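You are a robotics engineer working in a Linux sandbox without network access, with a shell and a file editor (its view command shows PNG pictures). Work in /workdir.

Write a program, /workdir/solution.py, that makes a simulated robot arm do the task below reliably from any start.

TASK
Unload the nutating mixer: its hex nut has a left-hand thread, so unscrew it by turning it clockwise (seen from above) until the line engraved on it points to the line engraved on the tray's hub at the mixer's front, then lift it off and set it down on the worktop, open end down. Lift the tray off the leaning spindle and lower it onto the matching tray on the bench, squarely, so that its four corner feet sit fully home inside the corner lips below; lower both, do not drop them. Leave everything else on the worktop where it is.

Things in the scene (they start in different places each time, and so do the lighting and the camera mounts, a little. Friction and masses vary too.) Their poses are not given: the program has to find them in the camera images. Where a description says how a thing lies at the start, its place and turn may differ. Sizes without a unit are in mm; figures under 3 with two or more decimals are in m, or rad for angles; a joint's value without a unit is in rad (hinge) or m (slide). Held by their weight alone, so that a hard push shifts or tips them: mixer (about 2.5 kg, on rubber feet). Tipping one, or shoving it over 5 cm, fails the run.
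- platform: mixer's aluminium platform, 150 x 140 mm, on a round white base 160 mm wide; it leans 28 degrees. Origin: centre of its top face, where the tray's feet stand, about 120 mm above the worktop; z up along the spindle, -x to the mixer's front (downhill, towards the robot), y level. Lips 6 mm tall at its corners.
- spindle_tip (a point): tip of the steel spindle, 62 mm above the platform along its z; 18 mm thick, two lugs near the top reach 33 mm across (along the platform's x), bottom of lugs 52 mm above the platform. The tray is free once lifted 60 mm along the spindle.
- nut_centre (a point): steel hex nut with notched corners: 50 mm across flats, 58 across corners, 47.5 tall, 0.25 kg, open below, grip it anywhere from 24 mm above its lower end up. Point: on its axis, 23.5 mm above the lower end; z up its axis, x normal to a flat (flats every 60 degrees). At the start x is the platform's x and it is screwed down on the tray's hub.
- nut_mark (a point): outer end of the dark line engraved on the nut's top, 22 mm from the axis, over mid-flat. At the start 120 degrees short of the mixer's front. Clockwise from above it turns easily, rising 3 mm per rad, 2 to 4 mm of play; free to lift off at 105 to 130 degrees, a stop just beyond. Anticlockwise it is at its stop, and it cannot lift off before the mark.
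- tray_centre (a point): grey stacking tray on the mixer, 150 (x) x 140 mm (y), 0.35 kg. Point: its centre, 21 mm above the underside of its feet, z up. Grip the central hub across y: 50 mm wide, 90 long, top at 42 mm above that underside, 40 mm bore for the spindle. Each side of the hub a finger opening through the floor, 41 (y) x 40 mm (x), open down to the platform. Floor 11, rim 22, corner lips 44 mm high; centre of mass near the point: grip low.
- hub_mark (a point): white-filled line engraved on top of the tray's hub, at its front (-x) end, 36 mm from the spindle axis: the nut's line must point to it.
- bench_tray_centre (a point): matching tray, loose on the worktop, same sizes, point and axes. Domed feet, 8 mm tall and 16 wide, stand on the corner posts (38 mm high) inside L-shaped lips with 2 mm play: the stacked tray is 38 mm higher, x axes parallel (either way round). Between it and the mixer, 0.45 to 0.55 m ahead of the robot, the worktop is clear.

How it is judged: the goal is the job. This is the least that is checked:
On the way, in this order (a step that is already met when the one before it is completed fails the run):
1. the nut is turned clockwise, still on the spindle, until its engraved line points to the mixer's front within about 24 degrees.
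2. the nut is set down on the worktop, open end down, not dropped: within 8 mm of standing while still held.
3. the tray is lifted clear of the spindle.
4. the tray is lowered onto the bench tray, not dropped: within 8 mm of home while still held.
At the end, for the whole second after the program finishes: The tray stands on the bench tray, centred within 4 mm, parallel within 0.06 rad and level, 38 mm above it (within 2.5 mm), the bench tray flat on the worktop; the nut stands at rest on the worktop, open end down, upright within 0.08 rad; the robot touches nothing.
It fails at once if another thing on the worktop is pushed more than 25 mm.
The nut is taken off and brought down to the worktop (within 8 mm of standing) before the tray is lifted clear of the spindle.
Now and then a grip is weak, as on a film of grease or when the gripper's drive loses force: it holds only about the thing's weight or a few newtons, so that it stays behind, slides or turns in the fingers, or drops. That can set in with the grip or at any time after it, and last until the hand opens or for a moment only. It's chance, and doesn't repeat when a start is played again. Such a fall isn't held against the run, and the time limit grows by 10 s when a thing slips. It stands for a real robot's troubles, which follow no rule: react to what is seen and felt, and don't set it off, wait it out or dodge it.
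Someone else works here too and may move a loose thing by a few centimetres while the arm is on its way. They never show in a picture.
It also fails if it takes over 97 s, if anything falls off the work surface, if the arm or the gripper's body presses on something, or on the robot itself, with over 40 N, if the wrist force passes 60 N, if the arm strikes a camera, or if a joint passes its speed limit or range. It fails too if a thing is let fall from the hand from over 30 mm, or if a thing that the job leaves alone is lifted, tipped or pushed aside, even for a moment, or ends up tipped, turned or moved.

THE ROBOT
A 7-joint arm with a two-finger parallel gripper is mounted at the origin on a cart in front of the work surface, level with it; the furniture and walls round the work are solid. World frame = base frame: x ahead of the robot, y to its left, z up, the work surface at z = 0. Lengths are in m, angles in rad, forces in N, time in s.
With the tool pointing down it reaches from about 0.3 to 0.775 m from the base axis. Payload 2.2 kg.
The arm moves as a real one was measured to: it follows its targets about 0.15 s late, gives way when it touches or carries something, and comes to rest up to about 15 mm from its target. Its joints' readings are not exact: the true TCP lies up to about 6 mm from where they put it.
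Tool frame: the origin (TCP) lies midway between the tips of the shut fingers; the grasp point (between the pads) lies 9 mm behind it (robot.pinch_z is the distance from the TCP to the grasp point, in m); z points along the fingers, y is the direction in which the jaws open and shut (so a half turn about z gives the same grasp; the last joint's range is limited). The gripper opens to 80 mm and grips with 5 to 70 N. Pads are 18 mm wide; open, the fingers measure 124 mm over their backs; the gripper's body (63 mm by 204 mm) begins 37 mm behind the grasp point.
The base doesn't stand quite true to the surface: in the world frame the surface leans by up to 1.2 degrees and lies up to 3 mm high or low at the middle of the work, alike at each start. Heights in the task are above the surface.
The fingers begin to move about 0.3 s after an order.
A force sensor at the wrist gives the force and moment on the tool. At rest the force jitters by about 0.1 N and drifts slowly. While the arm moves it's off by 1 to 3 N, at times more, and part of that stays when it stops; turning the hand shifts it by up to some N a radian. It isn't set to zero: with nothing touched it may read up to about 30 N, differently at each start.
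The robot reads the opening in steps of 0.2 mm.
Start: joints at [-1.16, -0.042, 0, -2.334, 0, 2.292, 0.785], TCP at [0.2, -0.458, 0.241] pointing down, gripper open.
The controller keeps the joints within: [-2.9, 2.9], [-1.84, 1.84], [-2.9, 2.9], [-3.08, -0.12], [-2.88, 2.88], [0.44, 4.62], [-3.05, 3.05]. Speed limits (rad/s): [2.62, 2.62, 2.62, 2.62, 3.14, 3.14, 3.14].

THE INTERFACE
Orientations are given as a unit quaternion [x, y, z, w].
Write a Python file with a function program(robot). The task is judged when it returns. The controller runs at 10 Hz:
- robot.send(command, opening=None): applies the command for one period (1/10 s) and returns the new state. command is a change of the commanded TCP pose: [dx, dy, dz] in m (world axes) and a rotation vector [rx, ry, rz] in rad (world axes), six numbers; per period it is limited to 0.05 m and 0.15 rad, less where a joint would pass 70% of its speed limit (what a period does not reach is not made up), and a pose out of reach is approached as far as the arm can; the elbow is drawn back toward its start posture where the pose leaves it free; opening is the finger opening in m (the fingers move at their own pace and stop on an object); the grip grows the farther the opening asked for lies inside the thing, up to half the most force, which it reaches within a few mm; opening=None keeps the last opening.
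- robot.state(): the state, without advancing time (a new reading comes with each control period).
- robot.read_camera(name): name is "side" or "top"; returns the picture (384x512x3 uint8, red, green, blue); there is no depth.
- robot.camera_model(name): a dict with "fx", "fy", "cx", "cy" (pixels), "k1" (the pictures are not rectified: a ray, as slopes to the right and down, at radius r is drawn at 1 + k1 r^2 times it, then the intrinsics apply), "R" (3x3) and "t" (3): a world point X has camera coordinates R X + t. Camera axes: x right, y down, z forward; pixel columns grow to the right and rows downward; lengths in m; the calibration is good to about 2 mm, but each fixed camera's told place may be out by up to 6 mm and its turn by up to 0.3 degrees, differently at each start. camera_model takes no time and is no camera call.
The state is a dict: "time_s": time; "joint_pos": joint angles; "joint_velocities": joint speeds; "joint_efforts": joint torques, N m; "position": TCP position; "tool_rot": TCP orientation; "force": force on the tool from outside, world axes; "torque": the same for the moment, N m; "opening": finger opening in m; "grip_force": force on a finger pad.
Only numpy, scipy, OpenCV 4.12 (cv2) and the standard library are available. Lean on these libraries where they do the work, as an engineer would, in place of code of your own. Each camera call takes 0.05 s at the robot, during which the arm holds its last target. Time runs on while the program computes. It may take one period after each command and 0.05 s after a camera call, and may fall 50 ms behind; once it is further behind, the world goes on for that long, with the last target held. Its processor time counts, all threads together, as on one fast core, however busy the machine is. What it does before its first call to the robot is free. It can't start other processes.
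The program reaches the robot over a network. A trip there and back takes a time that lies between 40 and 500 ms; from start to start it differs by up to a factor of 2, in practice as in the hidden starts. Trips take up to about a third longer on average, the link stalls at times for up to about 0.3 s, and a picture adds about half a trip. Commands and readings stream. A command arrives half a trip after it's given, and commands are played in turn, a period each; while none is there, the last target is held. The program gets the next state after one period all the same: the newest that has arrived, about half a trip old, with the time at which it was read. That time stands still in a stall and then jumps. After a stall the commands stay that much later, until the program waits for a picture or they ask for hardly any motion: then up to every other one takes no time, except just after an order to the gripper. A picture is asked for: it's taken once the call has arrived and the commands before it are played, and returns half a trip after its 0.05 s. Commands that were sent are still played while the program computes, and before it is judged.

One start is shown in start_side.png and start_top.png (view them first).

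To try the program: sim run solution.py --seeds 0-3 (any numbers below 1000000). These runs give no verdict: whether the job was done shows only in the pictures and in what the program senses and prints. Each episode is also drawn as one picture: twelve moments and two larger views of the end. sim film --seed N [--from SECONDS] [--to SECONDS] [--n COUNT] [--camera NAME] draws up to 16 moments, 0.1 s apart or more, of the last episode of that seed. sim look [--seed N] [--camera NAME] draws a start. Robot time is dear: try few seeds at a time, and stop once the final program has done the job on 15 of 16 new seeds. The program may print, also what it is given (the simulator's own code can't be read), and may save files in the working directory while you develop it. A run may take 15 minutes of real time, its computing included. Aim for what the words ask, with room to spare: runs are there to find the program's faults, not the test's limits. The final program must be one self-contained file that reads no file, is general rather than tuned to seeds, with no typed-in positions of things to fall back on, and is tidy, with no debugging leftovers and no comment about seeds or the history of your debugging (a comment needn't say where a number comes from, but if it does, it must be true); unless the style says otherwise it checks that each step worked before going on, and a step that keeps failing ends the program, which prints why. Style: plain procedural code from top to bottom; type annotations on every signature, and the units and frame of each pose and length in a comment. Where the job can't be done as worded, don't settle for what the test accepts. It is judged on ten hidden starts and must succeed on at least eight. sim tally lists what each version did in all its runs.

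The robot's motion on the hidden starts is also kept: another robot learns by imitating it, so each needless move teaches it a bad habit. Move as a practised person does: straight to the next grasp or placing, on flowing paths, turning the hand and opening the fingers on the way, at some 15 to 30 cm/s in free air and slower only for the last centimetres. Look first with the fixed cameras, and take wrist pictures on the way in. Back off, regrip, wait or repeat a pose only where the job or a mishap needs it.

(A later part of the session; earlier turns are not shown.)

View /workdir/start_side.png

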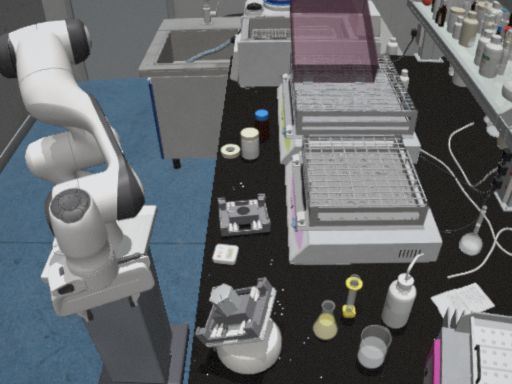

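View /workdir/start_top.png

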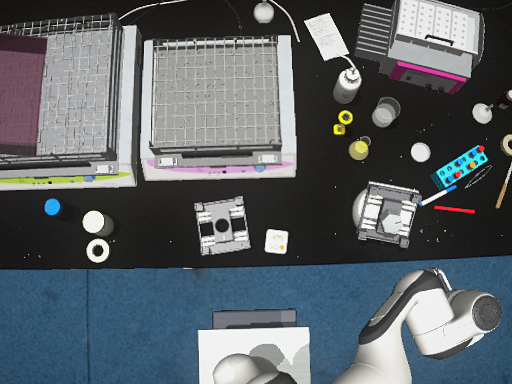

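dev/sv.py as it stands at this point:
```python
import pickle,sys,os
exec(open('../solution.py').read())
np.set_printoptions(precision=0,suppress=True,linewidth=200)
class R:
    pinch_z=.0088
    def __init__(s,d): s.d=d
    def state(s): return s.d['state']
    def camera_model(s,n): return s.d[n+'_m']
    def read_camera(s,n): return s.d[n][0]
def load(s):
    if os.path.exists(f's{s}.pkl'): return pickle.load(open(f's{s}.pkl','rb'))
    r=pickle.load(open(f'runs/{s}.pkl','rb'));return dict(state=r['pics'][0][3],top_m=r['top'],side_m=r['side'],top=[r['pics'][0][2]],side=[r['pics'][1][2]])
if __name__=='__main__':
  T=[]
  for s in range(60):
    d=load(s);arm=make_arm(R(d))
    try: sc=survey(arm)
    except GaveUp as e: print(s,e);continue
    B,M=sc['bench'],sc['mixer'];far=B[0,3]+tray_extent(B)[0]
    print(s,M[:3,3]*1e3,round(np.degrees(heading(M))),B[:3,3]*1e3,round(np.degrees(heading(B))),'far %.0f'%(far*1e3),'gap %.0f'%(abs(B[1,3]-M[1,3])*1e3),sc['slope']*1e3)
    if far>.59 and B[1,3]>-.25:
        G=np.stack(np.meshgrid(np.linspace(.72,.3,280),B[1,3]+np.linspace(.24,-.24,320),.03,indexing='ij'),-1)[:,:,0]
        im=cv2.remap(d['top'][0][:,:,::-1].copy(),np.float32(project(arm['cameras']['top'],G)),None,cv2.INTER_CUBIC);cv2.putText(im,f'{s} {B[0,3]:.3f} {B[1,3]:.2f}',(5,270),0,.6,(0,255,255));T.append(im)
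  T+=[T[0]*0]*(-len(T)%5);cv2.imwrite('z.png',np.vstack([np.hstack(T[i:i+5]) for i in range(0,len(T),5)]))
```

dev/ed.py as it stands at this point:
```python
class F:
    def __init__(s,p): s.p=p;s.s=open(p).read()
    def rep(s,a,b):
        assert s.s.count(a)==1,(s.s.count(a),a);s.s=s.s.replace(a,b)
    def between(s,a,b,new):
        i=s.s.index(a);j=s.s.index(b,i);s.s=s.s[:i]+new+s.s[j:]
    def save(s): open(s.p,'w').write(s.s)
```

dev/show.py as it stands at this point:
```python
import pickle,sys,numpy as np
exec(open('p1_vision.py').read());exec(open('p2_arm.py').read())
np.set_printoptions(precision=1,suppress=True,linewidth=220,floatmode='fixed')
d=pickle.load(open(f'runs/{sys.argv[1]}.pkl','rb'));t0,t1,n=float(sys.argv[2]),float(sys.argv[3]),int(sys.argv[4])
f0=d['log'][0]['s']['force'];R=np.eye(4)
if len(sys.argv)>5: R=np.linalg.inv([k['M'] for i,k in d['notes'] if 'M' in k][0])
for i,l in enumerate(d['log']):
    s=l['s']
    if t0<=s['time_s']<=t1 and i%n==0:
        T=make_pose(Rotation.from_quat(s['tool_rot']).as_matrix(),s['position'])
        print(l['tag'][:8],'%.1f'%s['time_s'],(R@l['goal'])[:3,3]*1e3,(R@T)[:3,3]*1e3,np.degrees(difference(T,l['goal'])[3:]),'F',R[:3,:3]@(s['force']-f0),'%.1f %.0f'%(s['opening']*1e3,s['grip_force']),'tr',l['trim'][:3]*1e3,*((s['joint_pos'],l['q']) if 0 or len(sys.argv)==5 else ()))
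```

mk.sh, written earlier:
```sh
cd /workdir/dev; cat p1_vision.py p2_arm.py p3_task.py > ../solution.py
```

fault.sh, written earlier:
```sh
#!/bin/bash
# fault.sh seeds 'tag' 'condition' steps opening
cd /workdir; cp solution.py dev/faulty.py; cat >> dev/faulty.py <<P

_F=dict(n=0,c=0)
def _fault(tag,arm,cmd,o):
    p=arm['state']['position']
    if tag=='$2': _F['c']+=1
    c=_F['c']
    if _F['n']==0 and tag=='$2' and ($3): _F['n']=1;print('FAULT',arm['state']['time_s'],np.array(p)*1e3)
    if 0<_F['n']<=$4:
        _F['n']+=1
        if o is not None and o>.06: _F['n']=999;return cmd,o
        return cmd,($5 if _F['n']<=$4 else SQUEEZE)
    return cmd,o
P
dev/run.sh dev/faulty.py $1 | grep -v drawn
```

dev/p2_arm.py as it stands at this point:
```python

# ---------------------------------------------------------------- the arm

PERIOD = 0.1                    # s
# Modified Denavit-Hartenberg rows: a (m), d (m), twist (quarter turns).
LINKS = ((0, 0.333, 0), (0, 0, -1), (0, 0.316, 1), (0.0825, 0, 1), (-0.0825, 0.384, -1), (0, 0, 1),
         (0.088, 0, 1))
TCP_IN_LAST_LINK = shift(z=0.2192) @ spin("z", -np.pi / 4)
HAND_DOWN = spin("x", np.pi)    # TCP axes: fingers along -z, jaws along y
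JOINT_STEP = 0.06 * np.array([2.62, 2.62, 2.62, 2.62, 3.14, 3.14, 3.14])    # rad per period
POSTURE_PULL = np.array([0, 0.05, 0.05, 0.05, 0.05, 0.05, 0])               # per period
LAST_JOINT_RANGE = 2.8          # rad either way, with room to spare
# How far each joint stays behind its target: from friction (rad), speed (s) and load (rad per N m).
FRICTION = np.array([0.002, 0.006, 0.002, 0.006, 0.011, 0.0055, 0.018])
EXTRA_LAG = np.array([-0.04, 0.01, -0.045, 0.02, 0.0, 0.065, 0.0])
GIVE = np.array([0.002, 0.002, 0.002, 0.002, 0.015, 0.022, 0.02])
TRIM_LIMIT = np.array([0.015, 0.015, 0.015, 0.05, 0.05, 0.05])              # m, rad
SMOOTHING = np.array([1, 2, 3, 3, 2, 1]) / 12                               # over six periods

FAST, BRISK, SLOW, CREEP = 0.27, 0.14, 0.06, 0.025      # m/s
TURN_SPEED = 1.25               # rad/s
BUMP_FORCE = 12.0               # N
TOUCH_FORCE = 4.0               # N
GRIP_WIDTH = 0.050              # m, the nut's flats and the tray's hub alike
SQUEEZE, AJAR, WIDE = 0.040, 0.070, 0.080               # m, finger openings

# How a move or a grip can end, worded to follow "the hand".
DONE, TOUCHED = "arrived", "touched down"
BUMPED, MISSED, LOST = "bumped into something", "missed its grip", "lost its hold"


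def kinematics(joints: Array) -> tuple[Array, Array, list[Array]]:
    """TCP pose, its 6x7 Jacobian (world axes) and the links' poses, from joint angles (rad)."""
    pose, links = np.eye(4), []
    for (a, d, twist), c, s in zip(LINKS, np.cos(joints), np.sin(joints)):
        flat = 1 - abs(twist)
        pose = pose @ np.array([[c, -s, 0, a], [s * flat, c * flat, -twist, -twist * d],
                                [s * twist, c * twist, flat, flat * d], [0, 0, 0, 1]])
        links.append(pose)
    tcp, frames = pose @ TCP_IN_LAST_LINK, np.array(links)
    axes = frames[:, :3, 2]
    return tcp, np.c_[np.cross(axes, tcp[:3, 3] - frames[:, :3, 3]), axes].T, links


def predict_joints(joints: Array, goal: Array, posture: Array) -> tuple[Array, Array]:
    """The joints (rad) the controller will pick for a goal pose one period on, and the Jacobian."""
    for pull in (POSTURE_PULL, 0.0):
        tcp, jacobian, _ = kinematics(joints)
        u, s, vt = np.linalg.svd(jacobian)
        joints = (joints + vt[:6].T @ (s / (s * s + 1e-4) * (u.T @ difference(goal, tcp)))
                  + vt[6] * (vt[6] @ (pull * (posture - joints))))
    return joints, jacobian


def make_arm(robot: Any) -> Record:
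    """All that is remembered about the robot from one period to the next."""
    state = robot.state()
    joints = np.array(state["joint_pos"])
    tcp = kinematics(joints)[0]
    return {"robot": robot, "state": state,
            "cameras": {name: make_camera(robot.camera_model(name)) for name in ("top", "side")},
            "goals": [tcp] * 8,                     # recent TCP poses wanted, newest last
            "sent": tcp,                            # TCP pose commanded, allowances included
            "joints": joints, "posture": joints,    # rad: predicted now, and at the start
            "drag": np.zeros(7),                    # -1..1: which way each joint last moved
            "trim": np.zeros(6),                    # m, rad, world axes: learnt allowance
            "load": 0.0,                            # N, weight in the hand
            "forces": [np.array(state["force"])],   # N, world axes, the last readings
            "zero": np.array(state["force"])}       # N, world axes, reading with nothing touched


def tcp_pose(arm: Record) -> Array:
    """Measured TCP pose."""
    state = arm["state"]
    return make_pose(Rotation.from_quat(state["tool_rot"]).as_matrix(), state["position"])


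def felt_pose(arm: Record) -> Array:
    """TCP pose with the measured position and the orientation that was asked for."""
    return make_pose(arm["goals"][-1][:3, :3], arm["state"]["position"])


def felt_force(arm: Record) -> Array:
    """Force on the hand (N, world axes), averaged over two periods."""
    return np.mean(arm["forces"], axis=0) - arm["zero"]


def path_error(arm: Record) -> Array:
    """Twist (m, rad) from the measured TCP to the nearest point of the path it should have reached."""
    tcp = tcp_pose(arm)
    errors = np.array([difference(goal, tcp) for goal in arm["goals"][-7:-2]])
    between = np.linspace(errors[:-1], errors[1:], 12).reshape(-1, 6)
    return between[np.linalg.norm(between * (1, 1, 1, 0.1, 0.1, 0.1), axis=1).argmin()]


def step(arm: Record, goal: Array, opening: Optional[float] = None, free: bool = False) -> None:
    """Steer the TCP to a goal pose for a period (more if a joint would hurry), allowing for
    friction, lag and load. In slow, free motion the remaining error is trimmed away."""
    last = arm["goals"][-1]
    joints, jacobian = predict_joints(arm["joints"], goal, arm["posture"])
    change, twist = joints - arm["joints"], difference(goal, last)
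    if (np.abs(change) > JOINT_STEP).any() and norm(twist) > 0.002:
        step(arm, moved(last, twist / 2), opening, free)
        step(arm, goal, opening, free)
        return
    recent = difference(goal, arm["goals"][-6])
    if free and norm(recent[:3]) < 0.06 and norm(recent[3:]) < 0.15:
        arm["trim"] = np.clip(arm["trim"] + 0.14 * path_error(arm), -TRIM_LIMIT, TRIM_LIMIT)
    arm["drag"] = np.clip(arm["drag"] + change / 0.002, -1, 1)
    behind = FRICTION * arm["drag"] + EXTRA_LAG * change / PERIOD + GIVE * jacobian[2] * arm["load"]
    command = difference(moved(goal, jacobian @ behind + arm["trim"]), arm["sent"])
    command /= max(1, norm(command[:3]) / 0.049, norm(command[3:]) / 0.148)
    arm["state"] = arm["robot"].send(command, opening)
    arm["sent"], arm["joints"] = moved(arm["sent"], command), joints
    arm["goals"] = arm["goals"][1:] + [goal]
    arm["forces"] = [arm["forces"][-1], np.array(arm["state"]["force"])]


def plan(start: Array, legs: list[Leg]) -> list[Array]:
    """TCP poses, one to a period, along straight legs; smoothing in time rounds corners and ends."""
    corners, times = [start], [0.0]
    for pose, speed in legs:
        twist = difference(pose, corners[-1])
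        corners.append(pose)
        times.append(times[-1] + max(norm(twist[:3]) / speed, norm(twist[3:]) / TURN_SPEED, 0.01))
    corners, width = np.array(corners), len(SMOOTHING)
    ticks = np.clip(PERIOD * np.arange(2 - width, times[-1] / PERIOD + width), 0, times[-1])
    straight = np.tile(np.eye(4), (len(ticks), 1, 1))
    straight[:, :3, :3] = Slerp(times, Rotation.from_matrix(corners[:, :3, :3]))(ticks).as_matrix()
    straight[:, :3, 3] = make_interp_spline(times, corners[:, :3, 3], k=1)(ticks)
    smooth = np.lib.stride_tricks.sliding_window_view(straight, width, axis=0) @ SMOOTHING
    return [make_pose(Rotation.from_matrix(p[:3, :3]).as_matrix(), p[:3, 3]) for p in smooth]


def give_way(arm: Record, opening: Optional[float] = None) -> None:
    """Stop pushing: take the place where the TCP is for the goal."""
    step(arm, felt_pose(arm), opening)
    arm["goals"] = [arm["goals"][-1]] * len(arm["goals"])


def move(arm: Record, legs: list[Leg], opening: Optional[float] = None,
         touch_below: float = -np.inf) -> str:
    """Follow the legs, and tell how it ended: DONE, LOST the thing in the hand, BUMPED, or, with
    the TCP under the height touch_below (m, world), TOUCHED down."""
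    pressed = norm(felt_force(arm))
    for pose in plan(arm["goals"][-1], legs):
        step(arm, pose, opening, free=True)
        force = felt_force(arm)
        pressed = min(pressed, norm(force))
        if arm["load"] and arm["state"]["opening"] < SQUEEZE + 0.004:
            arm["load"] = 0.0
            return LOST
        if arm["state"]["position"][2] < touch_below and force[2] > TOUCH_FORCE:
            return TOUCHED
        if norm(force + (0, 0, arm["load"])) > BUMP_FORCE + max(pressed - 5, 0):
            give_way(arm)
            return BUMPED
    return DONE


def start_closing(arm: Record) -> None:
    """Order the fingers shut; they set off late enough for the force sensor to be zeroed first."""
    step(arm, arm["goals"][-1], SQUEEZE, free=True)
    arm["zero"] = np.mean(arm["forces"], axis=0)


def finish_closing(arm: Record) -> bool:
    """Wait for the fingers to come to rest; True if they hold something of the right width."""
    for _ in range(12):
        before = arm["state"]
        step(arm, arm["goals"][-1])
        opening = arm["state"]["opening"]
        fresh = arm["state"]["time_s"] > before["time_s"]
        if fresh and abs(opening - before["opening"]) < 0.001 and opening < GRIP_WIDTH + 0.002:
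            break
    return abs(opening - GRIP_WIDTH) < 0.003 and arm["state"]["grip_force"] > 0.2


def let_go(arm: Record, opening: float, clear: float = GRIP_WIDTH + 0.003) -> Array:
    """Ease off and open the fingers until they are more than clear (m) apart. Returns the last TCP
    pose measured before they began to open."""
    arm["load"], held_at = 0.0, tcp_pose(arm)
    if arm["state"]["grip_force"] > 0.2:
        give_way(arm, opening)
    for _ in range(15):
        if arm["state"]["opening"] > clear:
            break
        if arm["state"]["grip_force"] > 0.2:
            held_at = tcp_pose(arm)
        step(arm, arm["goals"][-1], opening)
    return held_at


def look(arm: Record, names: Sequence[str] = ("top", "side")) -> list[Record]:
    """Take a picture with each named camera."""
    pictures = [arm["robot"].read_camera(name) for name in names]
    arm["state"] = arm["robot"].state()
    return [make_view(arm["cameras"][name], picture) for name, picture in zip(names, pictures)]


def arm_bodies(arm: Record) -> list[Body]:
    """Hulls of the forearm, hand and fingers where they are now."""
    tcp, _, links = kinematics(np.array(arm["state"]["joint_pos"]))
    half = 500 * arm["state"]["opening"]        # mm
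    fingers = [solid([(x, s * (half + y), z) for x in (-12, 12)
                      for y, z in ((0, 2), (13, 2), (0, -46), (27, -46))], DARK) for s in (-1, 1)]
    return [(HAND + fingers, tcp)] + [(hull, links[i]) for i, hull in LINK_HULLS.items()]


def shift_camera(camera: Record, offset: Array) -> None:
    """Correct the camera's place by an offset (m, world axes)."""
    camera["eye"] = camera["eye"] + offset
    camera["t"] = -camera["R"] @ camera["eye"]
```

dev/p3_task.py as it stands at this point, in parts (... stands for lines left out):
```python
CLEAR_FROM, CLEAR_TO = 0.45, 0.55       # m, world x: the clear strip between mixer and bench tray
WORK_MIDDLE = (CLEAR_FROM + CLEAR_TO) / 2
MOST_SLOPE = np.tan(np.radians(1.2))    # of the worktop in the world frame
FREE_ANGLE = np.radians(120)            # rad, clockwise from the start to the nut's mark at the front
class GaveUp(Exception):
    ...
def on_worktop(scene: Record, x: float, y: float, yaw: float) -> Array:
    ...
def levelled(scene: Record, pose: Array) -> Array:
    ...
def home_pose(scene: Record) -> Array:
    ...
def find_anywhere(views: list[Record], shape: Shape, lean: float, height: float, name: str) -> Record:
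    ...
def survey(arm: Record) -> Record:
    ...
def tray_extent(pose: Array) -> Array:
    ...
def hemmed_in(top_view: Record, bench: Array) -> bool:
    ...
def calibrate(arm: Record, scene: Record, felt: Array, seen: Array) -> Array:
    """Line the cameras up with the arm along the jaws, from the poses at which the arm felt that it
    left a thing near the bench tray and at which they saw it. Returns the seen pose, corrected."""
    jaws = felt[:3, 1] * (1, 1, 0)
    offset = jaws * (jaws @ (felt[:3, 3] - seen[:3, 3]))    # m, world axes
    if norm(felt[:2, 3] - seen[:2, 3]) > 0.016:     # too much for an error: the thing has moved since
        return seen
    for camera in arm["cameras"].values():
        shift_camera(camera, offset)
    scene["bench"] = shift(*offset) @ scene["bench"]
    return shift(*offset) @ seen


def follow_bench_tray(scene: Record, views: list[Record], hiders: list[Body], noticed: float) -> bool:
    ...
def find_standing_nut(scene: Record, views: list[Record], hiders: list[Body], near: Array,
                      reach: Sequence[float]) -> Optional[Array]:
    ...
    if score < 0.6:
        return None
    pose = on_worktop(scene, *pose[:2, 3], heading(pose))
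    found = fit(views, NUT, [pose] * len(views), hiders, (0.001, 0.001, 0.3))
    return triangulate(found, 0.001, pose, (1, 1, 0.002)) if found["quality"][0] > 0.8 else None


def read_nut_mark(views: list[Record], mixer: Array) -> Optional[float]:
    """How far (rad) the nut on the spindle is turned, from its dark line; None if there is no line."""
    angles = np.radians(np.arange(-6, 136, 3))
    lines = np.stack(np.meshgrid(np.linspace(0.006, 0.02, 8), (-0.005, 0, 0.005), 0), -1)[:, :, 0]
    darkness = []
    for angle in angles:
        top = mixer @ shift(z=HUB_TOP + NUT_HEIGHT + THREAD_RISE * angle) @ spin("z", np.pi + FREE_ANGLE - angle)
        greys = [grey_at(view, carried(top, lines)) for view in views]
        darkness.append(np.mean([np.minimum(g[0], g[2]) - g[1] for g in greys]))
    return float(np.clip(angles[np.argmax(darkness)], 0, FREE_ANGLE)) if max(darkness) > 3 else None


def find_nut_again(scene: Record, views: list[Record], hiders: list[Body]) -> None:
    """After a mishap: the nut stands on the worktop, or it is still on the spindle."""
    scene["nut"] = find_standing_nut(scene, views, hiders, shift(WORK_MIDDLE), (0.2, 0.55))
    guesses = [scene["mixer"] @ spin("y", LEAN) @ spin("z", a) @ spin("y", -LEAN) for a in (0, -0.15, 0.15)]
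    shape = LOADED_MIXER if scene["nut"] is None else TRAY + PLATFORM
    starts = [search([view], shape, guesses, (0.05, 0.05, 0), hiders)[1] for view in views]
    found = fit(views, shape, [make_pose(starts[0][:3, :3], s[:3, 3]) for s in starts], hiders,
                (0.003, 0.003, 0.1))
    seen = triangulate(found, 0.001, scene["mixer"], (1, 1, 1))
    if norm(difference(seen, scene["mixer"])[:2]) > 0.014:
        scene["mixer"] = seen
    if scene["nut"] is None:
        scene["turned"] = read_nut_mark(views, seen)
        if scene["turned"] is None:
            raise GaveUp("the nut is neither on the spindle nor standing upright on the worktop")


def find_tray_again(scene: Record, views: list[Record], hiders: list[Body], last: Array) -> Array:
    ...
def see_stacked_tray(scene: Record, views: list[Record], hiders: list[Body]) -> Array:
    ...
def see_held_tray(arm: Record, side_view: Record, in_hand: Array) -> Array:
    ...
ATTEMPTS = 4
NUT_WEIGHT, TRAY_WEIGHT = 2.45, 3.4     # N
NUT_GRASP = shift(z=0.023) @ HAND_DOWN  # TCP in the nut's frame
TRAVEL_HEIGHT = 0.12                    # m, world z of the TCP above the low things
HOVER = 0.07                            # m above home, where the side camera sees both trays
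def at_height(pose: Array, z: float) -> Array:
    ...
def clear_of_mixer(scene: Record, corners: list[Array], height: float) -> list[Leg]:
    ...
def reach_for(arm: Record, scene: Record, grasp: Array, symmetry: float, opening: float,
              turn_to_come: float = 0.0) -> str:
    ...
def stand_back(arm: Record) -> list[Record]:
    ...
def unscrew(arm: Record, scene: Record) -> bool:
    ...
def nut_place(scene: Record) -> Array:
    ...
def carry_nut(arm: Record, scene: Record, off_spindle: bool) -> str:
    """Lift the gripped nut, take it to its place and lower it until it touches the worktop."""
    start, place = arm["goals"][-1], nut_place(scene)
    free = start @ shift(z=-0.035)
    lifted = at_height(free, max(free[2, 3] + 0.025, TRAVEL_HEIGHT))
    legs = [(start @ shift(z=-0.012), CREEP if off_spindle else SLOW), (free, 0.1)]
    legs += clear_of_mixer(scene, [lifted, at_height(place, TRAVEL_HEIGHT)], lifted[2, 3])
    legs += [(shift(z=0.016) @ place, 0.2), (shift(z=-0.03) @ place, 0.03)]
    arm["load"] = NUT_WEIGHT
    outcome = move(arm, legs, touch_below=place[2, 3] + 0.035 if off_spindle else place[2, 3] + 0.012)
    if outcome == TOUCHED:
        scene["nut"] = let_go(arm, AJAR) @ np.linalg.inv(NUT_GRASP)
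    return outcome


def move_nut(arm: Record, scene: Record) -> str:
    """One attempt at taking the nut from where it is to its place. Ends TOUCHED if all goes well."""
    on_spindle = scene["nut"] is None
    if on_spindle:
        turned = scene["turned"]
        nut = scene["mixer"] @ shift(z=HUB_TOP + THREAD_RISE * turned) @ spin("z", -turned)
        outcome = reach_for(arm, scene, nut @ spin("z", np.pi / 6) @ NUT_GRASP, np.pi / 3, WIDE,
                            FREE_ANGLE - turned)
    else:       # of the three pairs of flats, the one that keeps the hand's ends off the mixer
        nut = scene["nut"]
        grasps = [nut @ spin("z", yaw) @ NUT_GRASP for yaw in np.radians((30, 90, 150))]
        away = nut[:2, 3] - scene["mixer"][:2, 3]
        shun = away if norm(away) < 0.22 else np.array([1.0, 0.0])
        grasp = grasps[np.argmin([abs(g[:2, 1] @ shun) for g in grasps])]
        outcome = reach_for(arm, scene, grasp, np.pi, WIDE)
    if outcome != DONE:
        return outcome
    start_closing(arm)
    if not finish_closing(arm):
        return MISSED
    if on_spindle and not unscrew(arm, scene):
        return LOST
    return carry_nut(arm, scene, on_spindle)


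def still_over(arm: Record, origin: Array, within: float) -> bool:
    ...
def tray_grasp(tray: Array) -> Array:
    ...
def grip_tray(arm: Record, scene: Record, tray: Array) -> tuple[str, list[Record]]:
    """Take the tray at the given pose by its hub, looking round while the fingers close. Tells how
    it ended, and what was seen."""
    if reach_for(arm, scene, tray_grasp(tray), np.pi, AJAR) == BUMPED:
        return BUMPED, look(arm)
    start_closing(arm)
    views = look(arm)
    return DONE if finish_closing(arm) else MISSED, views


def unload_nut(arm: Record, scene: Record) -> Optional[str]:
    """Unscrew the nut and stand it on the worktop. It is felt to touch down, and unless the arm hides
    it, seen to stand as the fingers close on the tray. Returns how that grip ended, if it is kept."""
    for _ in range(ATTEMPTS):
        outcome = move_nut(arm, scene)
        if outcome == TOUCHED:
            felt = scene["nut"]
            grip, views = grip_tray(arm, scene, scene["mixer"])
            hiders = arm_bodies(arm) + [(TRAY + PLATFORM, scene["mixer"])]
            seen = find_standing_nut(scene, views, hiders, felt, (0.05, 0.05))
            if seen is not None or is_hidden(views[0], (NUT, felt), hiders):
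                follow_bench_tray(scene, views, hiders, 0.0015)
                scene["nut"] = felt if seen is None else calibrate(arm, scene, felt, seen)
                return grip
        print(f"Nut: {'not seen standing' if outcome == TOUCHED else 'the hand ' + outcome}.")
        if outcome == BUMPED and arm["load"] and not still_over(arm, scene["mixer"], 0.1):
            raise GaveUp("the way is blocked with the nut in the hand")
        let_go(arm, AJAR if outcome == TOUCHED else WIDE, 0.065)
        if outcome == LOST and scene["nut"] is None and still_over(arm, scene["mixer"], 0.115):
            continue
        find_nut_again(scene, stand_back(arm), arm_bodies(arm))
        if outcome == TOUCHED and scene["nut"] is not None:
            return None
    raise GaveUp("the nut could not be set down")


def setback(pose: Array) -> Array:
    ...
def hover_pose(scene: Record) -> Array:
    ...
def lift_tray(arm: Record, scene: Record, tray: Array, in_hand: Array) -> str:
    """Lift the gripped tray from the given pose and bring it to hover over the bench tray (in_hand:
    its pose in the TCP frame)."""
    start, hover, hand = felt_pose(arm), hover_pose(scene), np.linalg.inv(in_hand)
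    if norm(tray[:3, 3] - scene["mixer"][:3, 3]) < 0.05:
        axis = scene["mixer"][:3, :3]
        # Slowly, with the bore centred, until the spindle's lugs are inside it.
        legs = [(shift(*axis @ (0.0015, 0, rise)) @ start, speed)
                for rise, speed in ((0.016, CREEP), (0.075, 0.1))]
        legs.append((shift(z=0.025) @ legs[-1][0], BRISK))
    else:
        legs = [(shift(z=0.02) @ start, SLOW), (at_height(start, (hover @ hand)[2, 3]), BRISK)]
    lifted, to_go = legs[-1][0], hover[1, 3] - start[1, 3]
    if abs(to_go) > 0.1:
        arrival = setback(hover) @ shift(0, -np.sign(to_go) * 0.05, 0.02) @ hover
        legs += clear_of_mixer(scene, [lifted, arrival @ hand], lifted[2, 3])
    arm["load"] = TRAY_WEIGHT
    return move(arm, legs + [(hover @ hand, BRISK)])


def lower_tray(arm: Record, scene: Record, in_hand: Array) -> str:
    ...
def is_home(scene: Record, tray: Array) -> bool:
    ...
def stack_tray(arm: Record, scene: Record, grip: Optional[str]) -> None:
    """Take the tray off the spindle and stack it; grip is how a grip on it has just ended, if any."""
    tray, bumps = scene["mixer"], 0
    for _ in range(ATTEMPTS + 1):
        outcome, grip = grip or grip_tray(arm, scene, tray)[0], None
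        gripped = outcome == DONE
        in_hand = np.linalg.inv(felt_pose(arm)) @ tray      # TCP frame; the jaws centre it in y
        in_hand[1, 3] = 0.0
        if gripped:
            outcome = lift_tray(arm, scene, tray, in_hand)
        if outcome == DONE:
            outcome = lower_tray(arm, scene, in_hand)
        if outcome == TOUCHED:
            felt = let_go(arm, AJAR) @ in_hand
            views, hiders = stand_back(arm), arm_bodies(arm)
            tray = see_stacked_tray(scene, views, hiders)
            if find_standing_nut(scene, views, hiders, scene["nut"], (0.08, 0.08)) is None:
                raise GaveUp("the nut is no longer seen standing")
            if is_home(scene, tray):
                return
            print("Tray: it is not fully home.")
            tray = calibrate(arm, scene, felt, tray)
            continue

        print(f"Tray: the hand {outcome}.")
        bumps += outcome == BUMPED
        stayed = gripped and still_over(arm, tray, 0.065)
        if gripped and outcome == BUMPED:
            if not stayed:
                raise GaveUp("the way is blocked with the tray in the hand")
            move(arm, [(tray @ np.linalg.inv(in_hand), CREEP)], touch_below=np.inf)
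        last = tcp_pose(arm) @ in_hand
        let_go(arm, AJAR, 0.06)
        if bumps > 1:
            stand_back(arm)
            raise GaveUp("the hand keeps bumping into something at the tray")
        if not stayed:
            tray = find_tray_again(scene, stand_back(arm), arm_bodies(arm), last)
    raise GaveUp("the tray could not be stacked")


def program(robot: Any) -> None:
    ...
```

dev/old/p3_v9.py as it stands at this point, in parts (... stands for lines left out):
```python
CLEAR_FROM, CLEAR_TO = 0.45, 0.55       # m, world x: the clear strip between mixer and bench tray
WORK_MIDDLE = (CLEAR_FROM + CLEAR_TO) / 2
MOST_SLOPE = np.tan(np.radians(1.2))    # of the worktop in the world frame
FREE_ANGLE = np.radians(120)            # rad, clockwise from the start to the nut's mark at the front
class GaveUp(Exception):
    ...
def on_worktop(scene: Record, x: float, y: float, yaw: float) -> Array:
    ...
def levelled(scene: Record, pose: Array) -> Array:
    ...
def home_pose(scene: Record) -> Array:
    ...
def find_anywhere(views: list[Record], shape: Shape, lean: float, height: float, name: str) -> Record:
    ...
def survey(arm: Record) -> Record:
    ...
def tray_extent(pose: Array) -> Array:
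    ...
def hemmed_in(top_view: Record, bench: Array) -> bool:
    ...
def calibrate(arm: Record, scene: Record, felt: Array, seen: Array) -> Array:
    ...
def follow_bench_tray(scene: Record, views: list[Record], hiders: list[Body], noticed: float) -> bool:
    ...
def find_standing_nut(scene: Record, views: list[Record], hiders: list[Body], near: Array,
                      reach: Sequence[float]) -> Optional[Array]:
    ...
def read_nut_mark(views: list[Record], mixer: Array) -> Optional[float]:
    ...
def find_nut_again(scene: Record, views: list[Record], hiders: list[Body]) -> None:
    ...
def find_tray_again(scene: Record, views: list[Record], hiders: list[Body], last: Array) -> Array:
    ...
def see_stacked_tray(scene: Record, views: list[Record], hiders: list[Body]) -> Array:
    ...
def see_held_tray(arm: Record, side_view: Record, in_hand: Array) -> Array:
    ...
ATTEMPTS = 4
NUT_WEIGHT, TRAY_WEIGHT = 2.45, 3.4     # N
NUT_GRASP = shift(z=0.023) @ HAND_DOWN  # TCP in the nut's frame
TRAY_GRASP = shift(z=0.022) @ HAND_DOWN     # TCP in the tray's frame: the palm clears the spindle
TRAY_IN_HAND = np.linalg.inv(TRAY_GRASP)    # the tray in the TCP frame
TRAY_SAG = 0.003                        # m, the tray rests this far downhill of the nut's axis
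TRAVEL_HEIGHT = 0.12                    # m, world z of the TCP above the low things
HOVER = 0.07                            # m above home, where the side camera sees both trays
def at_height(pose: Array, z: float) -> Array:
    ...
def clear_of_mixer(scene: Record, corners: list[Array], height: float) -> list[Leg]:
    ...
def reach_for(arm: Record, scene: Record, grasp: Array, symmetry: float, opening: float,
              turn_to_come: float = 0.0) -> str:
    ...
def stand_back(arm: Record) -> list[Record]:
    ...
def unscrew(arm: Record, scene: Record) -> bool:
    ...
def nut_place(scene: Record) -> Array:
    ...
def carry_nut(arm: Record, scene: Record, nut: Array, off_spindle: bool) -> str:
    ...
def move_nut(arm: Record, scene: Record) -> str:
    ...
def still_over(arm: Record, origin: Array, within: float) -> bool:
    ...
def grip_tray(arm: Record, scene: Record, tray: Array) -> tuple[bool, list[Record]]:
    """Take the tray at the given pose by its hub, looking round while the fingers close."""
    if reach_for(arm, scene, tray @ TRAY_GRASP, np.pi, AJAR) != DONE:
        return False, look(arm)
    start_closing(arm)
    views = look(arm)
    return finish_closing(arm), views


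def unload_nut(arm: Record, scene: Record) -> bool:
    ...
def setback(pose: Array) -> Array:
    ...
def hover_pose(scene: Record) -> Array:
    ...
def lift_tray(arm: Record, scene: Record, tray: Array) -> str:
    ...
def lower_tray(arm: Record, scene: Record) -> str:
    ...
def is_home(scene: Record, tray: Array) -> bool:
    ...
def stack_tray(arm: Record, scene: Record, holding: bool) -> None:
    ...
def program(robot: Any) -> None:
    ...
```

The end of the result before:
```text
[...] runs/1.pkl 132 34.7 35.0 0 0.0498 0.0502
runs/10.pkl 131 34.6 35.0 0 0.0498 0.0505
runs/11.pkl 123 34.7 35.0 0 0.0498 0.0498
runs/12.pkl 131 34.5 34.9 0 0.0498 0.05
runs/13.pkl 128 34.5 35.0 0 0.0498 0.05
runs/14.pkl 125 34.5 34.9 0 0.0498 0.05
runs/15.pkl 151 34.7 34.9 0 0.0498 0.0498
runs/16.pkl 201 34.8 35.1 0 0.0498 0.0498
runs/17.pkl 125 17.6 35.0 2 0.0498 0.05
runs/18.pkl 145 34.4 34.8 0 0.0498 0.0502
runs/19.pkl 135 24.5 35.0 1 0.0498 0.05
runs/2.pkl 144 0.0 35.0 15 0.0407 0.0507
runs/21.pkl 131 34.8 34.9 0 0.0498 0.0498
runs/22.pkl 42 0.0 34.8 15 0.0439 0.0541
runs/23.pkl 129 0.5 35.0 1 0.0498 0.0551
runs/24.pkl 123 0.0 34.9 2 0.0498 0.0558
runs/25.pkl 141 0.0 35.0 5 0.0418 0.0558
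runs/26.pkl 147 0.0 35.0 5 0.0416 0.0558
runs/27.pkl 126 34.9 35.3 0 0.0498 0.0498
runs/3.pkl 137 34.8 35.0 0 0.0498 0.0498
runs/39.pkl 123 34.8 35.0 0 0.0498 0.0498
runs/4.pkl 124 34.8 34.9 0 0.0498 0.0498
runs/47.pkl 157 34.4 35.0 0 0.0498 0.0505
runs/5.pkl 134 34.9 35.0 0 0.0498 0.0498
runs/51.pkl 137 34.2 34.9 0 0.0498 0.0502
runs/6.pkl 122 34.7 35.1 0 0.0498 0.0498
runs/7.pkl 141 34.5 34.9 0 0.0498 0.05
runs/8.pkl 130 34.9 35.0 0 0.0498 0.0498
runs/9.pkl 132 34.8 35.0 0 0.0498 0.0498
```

```bash
cd /workdir/dev; cat > a12.py <<'E'
from sv import *
np.set_printoptions(precision=2)
S=pickle.load(open('scenes.pkl','rb'))
def ev(views,M,hid):
    G=[M@shift(z=HUB_TOP+.003)@spin('z',a) for a in np.radians((0,20,40))]
    return [search([v],NUT[:1],G,(.006,.006,0),hid)[0] for v in views]+[fit(views,sh,[M,M],hid,(.003,.003,.05),(1,.6))['quality'][0] for sh in (LOADED_MIXER,TRAY+PLATFORM)]
T=[]
for s in range(20,60):
    d=load(s);arm=make_arm(R(d));T.append(ev(look(arm),S[s]['mixer'],[]))
T=np.array(T);print(T.min(0),T.mean(0),np.sort(T[:,2]-T[:,3])[:8],np.sort(T[:,0])[:8])
for sd,ks in((22,(2,4,6)),(23,(2,))):
  d=pickle.load(open(f'runs/{sd}.pkl','rb'))
  for k in ks:
    V=[make_view(d['notes'][0][1]['cams'][n],p) for i,n,p,st in d['pics'][k:k+2]];print(sd,np.array(ev(V,d['notes'][0][1]['M'],arm_bodies({'state':d['pics'][k][3]}))))
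E
python3 a12.py
```

```text
[0.12 0.44 0.54 0.46] [0.38 0.63 0.75 0.68] [0.04 0.04 0.04 0.05 0.05 0.05 0.05 0.05] [0.12 0.18 0.19 0.2  0.21 0.22 0.22 0.23]
22 [0.14 0.15 0.75 0.76]
22 [0.17 0.1  0.71 0.73]
22 [0.18 0.1  0.71 0.73]
23 [0.46 0.53 0.52 0.48]
```

```bash
cd /workdir/dev; python3 - <<'E'
from ed import F
f=F('p2_arm.py')
f.rep('''TOUCH_FORCE = 4.0               # N
''','''TOUCH_FORCE = 4.0               # N
FIRM_GRIP = 28.0                # N on a pad; a sound grip has 35
''')
f.rep('''BUMPED, MISSED, LOST = "bumped into something", "missed its grip", "lost its hold"
''','''BUMPED, MISSED = "bumped into something", "missed its grip"
WEAK, LOST = "has a weak grip", "lost its hold"
''')
f.between('def move(','def start_closing','''def move(arm: Record, legs: list[Leg], opening: Optional[float] = None,
         touch_below: float = -np.inf, put_back_within: float = 0.0) -> str:
    """Follow the legs, and tell how it ended: DONE, LOST the thing in the hand, BUMPED, or, with
    the TCP under the height touch_below (m, world), TOUCHED down. If the grip goes WEAK within
    put_back_within (m) of the start, the hand returns there."""
    start, pressed = arm["goals"][-1], norm(felt_force(arm))
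    for pose in plan(start, legs):
        if arm["state"]["grip_force"] < FIRM_GRIP and norm((pose - start)[:3, 3]) < put_back_within:
            arm["load"] = 0.0
            if norm((pose - start)[:3, 3]) > 0.002:
                move(arm, [(start, SLOW)])
            return WEAK
        step(arm, pose, opening, free=True)
        force = felt_force(arm)
        pressed = min(pressed, norm(force))
        if arm["load"] and arm["state"]["opening"] < SQUEEZE + 0.004:
            arm["load"] = 0.0
            return LOST
        if arm["state"]["position"][2] < touch_below and force[2] > TOUCH_FORCE:
            return TOUCHED
        if norm(force + (0, 0, arm["load"])) > BUMP_FORCE + max(pressed - 5, 0):
            give_way(arm)
            return BUMPED
    return DONE


''')
f.between('def finish_closing','def let_go','''def finish_closing(arm: Record) -> str:
    """Wait for the fingers to come to rest: DONE if they firmly hold something of the right width,
    otherwise WEAK or MISSED."""
    resting = 0     # fresh readings in a row with the fingers still
    for _ in range(15):
        before = arm["state"]
        step(arm, arm["goals"][-1])
        opening, firm = arm["state"]["opening"], arm["state"]["grip_force"] > FIRM_GRIP
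        if arm["state"]["time_s"] > before["time_s"]:
            resting = resting + 1 if abs(opening - before["opening"]) < 0.001 and opening < 0.06 else 0
        if resting >= (1 if firm else 3):
            break
    return MISSED if abs(opening - GRIP_WIDTH) > 0.003 else DONE if firm else WEAK


''')
f.save()
f=F('p3_task.py')
f.rep('''    if norm(felt[:2, 3] - seen[:2, 3]) > 0.016:     # too much for an error: the thing has moved since
        return seen''','''    if norm(offset) > 0.012 or norm(felt[:2, 3] - seen[:2, 3]) > 0.02:
        return seen     # too much for a calibration error: the thing has moved since''')
f.rep('''mixer: Array) -> Optional[float]:
    """How far (rad) the nut on the spindle is turned, from its dark line; None if there is no line."""''','''mixer: Array) -> float:
    """How far (rad) the nut on the spindle is turned, from its dark line."""''')
f.rep('''0, FREE_ANGLE)) if max(darkness) > 3 else None''','''0, FREE_ANGLE))''')
f.rep('''        top = mixer @ shift(z=HUB_TOP + NUT_HEIGHT + THREAD_RISE * angle) @ spin("z", np.pi + FREE_ANGLE - angle)
''','''        top = nut_on_spindle(mixer, angle) @ shift(z=NUT_HEIGHT) @ spin("z", np.pi + FREE_ANGLE)
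''')
f.rep('''def read_nut_mark(''','''def nut_on_spindle(mixer: Array, turned: float) -> Array:
    """Pose of the nut on a mixer's spindle when it is unscrewed by an angle (rad)."""
    return mixer @ shift(z=HUB_TOP + THREAD_RISE * turned) @ spin("z", -turned)


def read_nut_mark(''')
f.rep('''        scene["turned"] = read_nut_mark(views, seen)
        if scene["turned"] is None:
''','''        scene["turned"] = read_nut_mark(views, seen)
        if search(views[1:], NUT[:1], [nut_on_spindle(seen, scene["turned"])], (0.006, 0.006, 0),
                  hiders)[0] < 0.3:
''')
f.rep('''        turned = scene["turned"]
        nut = scene["mixer"] @ shift(z=HUB_TOP + THREAD_RISE * turned) @ spin("z", -turned)
        outcome = reach_for(arm, scene, nut @ spin("z", np.pi / 6) @ NUT_GRASP, np.pi / 3, WIDE,
                            FREE_ANGLE - turned)''','''        grasp = nut_on_spindle(scene["mixer"], scene["turned"]) @ spin("z", np.pi / 6) @ NUT_GRASP
        outcome = reach_for(arm, scene, grasp, np.pi / 3, WIDE, FREE_ANGLE - scene["turned"])''')
f.rep('''    if not finish_closing(arm):
        return MISSED
''','''    outcome = finish_closing(arm)
    if outcome != DONE:
        return outcome
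''')
f.rep('''    outcome = move(arm, legs, touch_below=place[2, 3] + 0.035 if off_spindle else place[2, 3] + 0.012)
''','''    outcome = move(arm, legs, touch_below=place[2, 3] + (0.035 if off_spindle else 0.012),
                   put_back_within=0.016)
''')
f.rep('DONE if finish_closing(arm) else MISSED, views','finish_closing(arm), views')
f.rep('''        if outcome == LOST and scene["nut"] is None and still_over(arm, scene["mixer"], 0.115):
            continue
''','''        if outcome == WEAK or (outcome == LOST and scene["nut"] is None
                               and still_over(arm, scene["mixer"], 0.115)):
            continue        # it is still between the fingers: grip it afresh
''')
f.rep('''legs + [(hover @ hand, BRISK)])


def lower''','''legs + [(hover @ hand, BRISK)], put_back_within=0.06 if on_spindle else 0.02)


def lower''')
f.rep('''    if norm(tray[:3, 3] - scene["mixer"][:3, 3]) < 0.05:
''','''    on_spindle = norm(tray[:3, 3] - scene["mixer"][:3, 3]) < 0.05
    if on_spindle:
''')
f.rep('stayed = gripped and still_over(arm, tray, 0.065)','stayed = outcome == WEAK or gripped and still_over(arm, tray, 0.065)')
f.save()
E
sh mk.sh
./fault.sh 22 carry_nut 'c==1' 30 0.0495
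./fault.sh 28 lift_tray 'c==9' 30 0.0495
./fault.sh 29 carry_nut 'c>15 and p[2]<.10' 3 0.062
```

```text
seed 22: ran (28.47 s, 0.92 s of it while the program computed)
  peaks : {'wrist_N': 21.66, 'joint_speed': 0.45}
    0.0 survey M [ 447.7 -308.6  114.8] B [530.2 256.1   6.7] 13 slope [ 2.  20.8] hem True
    FAULT 6.7333 [ 420.8 -315.3  181.3]
    11.0 move touched down z over end 31.5 [ 1.2 -0.7] [-2.9 -0.4  8.2]
    16.0 calibrate [ 3.  -0.6  1.5]
    20.7 see_held_tray [-1.  -0.2 -0.5  0.  14.   0. ]
    24.2 move touched down z over end 23.2 [1.9 0.8] [-1.3 -1.   4.3]
    26.6 is_home True [ 1.1 -0.  -0.7 -4.5 -6.4 17.8]
    Done: the nut stands on the worktop and the tray sits home on the bench tray.
1 run

seed 28: ran (28.2 s, 0.85 s of it while the program computed)
  peaks : {'wrist_N': 10.69, 'joint_speed': 0.45}
    0.0 survey M [440.4 219.7 122.2] B [ 503.4 -363.2   -5.8] 18 slope [-5.  14.1] hem False
    11.9 move touched down z over end 33.6 [-0.4 -0.3] [-0.9  0.4  5.5]
    16.6 calibrate [ 6.7 -5.3  2.9]
    FAULT 17.4167 [429.2 220.1 144.1]
    21.3 see_held_tray [ 4.6  1.5 -1.3  0.2  2.3 -0.3]
    23.9 move touched down z over end 27.5 [-0. -1.] [-2.4  0.7  4.6]
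    26.3 is_home True [ 1.3  1.7 -0.6 12.5 -1.3  1.3]
    Done: the nut stands on the worktop and the tray sits home on the bench tray.
1 run

seed 29: ran (27.75 s, 0.76 s of it while the program computed)
  peaks : {'wrist_N': 17.72, 'joint_speed': 0.4}
    0.0 survey M [434.5 293.5 126.8] B [ 481.  -202.1   -3.2] -5 slope [-7.8 19.4] hem True
    FAULT 11.2833 [489.  -25.1  82.1]
    12.2 move touched down z over end 30.2 [-0.   0.3] [-4.3  2.5 18.3]
    16.9 calibrate [ 7.4 -4.3  0.7]
    21.2 see_held_tray [  0.6  -0.1  -4.1   0.4 -12.2  -0. ]
    23.7 move touched down z over end 26.8 [ 1.8 -0.7] [-2.4  1.6  5. ]
    26.0 is_home True [ 2.1  1.9 -0.8  8.7 -0.2  2. ]
    Done: the nut stands on the worktop and the tray sits home on the bench tray.
1 run
```

```bash
cd /workdir/dev; python3 show.py 22 6.5 11.6 3 | cut -c1-125;  python3 show.py 29 11 13 1 | cut -c1-125
```

```text
unscrew 6.5 [ 417.9 -315.0  181.5] [ 420.7 -315.2  180.5] [-13.0  -1.7  23.4] F [-2.7  2.1  1.2] 50.0 35 tr [ 2.5 -1.2  1.3] 
carry_nu 6.8 [ 418.0 -315.1  182.0] [ 420.9 -315.4  181.6] [-4.9 -0.8  8.2] F [-2.5  0.4  0.8] 50.0 35 tr [ 2.5 -1.2  1.3] [-
carry_nu 7.1 [ 416.3 -315.3  185.3] [ 421.0 -315.5  182.0] [-1.2 -0.4  1.2] F [-1.7  1.0 -0.0] 50.0 35 tr [ 1.6 -1.0  1.1] [-
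carry_nu 7.4 [ 411.3 -315.9  194.6] [ 420.9 -315.7  182.0] [-0.8 -0.3  0.5] F [-1.0  1.7 -1.2] 50.0 27 tr [ 0.3 -0.9  0.9] [-
carry_nu 7.7 [ 405.3 -308.9  221.6] [ 418.2 -316.2  183.3] [-0.4 -0.1 -1.7] F [ 0.3  3.7 -3.3] 50.0 25 tr [-0.8 -0.6  1.2] [-
carry_nu 8.0 [ 416.2 -254.3  237.6] [ 411.4 -319.9  202.2] [  3.3  -2.6 -15.7] F [-0.7 -0.3 -2.6] 50.0 25 tr [-1.1 -0.4  1.5]
carry_nu 8.3 [ 434.4 -175.9  236.9] [ 410.6 -289.9  230.6] [  7.7  -4.7 -28.0] F [-0.0 -0.9 -3.6] 50.0 25 tr [-1.1 -0.4  1.5]
carry_nu 8.6 [ 451.6 -101.7  219.4] [ 426.8 -214.2  234.0] [  8.1  -4.4 -30.1] F [ 0.2  2.5 -0.9] 50.0 25 tr [-1.1 -0.4  1.5]
carry_nu 8.9 [467.4 -33.4 180.1] [ 444.0 -137.8  227.8] [  7.3  -4.5 -28.4] F [ 2.3 -0.3 -3.9] 50.0 25 tr [-1.1 -0.4  1.5] [-
carry_nu 9.2 [482.4  31.3 137.5] [456.2 -67.5 203.1] [  6.8  -4.6 -26.8] F [ 1.1  1.4 -0.3] 50.0 25 tr [-1.1 -0.4  1.5] [-0.4
carry_nu 9.5 [489.6  62.3  86.3] [472.4   1.1 160.6] [  4.6  -3.0 -17.6] F [ 1.4 -0.0 -3.2] 50.0 25 tr [-1.1 -0.4  1.5] [-0.3
carry_nu 9.8 [490.0  63.8  43.8] [485.3  55.5 114.6] [ 1.8 -1.2 -4.3] F [-0.1 -0.3 -0.6] 50.0 25 tr [-1.1 -0.4  1.5] [-0.2  0
carry_nu 10.1 [490.0  63.8  30.3] [487.8  66.9  60.5] [ 1.4 -0.7 -0.4] F [ 2.1  1.5 -2.3] 50.0 25 tr [-0.8 -1.1  1.3] [-0.1  
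carry_nu 10.4 [490.0  63.8  21.3] [488.2  64.5  34.1] [ 1.2  0.0 -0.2] F [-0.1  0.4 -3.5] 50.0 35 tr [ 0.1 -1.8  1.4] [-0.1  
carry_nu 10.7 [490.0  63.8  12.3] [488.7  63.0  28.1] [ 0.8  0.3 -0.1] F [ 0.4 -0.4 -2.4] 50.0 35 tr [ 0.7 -1.9  1.4] [-0.1  
carry_nu 11.0 [490.0  63.8   3.3] [491.1  63.1  27.1] [ 0.2 -0.1  0.2] F [-3.2 -0.3 11.0] 50.0 35 tr [ 0.8 -1.6  1.0] [-0.0  
let_go 11.3 [491.1  63.1  27.1] [492.4  63.4  27.1] [-0.3 -0.5  0.6] F [-4.4 -0.4 19.9] 50.0 34 tr [ 0.8 -1.6  1.0] [-0.0  0.
carry_nu 11.1 [490.2 -21.0  50.0] [484.5 -12.7 121.3] [-1.3 -1.6  1.1] F [ 0.2 -0.1 -3.4] 49.8 35 tr [-0.5 -0.5  1.0] [ 0.3  
carry_nu 11.2 [490.2 -21.0  40.3] [487.4 -20.7 103.4] [-1.2 -1.2  0.4] F [-0.1 -0.0 -1.5] 49.8 35 tr [-0.5 -0.5  1.0] [ 0.3  
carry_nu 11.3 [490.2 -21.0  34.3] [489.0 -25.1  82.1] [-1.3 -0.9 -0.1] F [-0.3 -1.3 -2.0] 49.8 35 tr [-0.5 -0.5  1.0] [ 0.2  
carry_nu 11.4 [490.2 -21.0  30.4] [489.2 -25.7  64.0] [-1.4 -0.7 -0.2] F [-0.3 -0.5 -3.3] 49.8 35 tr [-0.5 -0.5  1.0] [ 0.2  
carry_nu 11.5 [490.2 -21.0  27.4] [488.9 -24.9  50.3] [-1.4 -0.5 -0.3] F [ 0.6 -0.8 -3.3] 49.8 35 tr [-0.4  0.2  1.0] [ 0.2  
carry_nu 11.6 [490.2 -21.0  24.4] [488.8 -23.7  38.9] [-1.3 -0.2 -0.3] F [-0.5 -0.1 -3.6] 49.8 35 tr [-0.2  0.7  0.9] [ 0.2  
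carry_nu 11.7 [490.2 -21.0  21.4] [489.0 -23.2  33.0] [-1.2  0.0 -0.2] F [-0.7  0.8 -2.8] 49.8 35 tr [-0.0  1.1  0.9] [ 0.2  
carry_nu 11.8 [490.2 -21.0  18.4] [489.1 -22.6  30.1] [-1.1  0.1 -0.3] F [-0.9  0.8 -2.6] 49.8 35 tr [0.1 1.4 0.9] [ 0.2  0.4
carry_nu 11.9 [490.2 -21.0  15.4] [490.2 -22.0  29.8] [-0.9  0.1 -0.3] F [-1.6  0.3 -0.2] 53.2 0 tr [0.3 1.6 0.9] [ 0.1  0.4 
carry_nu 12.0 [490.2 -21.0  12.4] [490.6 -21.1  29.2] [-0.7  0.1 -0.3] F [-1.1  1.0  0.6] 60.4 0 tr [0.3 1.8 0.9] [ 0.1  0.4 
carry_nu 12.1 [490.2 -21.0   9.4] [490.3 -20.6  26.7] [-0.5  0.1 -0.4] F [-0.3  0.9  0.2] 58.5 0 tr [0.2 1.8 0.9] [ 0.1  0.4 
carry_nu 12.2 [490.2 -21.0   6.4] [490.1 -20.7  23.4] [-0.4  0.1 -0.5] F [-10.1   2.8  35.6] 49.8 32 tr [0.2 1.7 0.9] [ 0.1  
let_go 12.3 [490.1 -20.7  23.4] [491.1 -20.6  23.5] [-0.2 -0.0 -0.6] F [-2.7 -0.2  8.1] 49.8 35 tr [0.2 1.7 0.9] [ 0.1  0.4 -
let_go 12.4 [490.1 -20.7  23.4] [491.5 -20.7  23.4] [ 0.1 -0.1 -0.8] F [-4.3 -0.1 13.1] 49.8 35 tr [0.2 1.7 0.9] [ 0.1  0.4 -
let_go 12.5 [490.1 -20.7  23.4] [492.0 -20.7  23.4] [ 0.3 -0.2 -0.9] F [-4.9 -0.2 17.4] 49.8 35 tr [0.2 1.7 0.9] [ 0.1  0.4 -
let_go 12.6 [490.1 -20.7  23.4] [492.1 -20.7  23.6] [ 0.4 -0.3 -1.0] F [-1.7 -1.5  9.0] 49.8 35 tr [0.2 1.7 0.9] [ 0.1  0.4 -
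let_go 12.7 [490.1 -20.7  23.4] [491.8 -20.2  23.8] [ 0.5 -0.2 -1.0] F [-1.0 -1.1  3.9] 49.8 35 tr [0.2 1.7 0.9] [ 0.1  0.4 -
let_go 12.8 [490.1 -20.7  23.4] [491.5 -19.6  23.6] [ 0.5 -0.2 -0.9] F [-0.6  0.4  0.3] 53.2 0 tr [0.2 1.7 0.9] [ 0.1  0.4 -0
reach_fo 12.9 [490.1 -20.7  25.7] [490.8 -18.4  23.1] [ 0.6 -0.1 -0.7] F [-0.6  0.2 -0.5] 61.5 0 tr [0.0 1.6 0.9] [ 0.1  0.4 
reach_fo 13.0 [490.1 -20.7  32.4] [490.6 -18.1  23.0] [ 0.6 -0.1 -0.6] F [-1.0  0.5 -0.1] 68.9 0 tr [-0.1  1.3  0.9] [ 0.1  0
```

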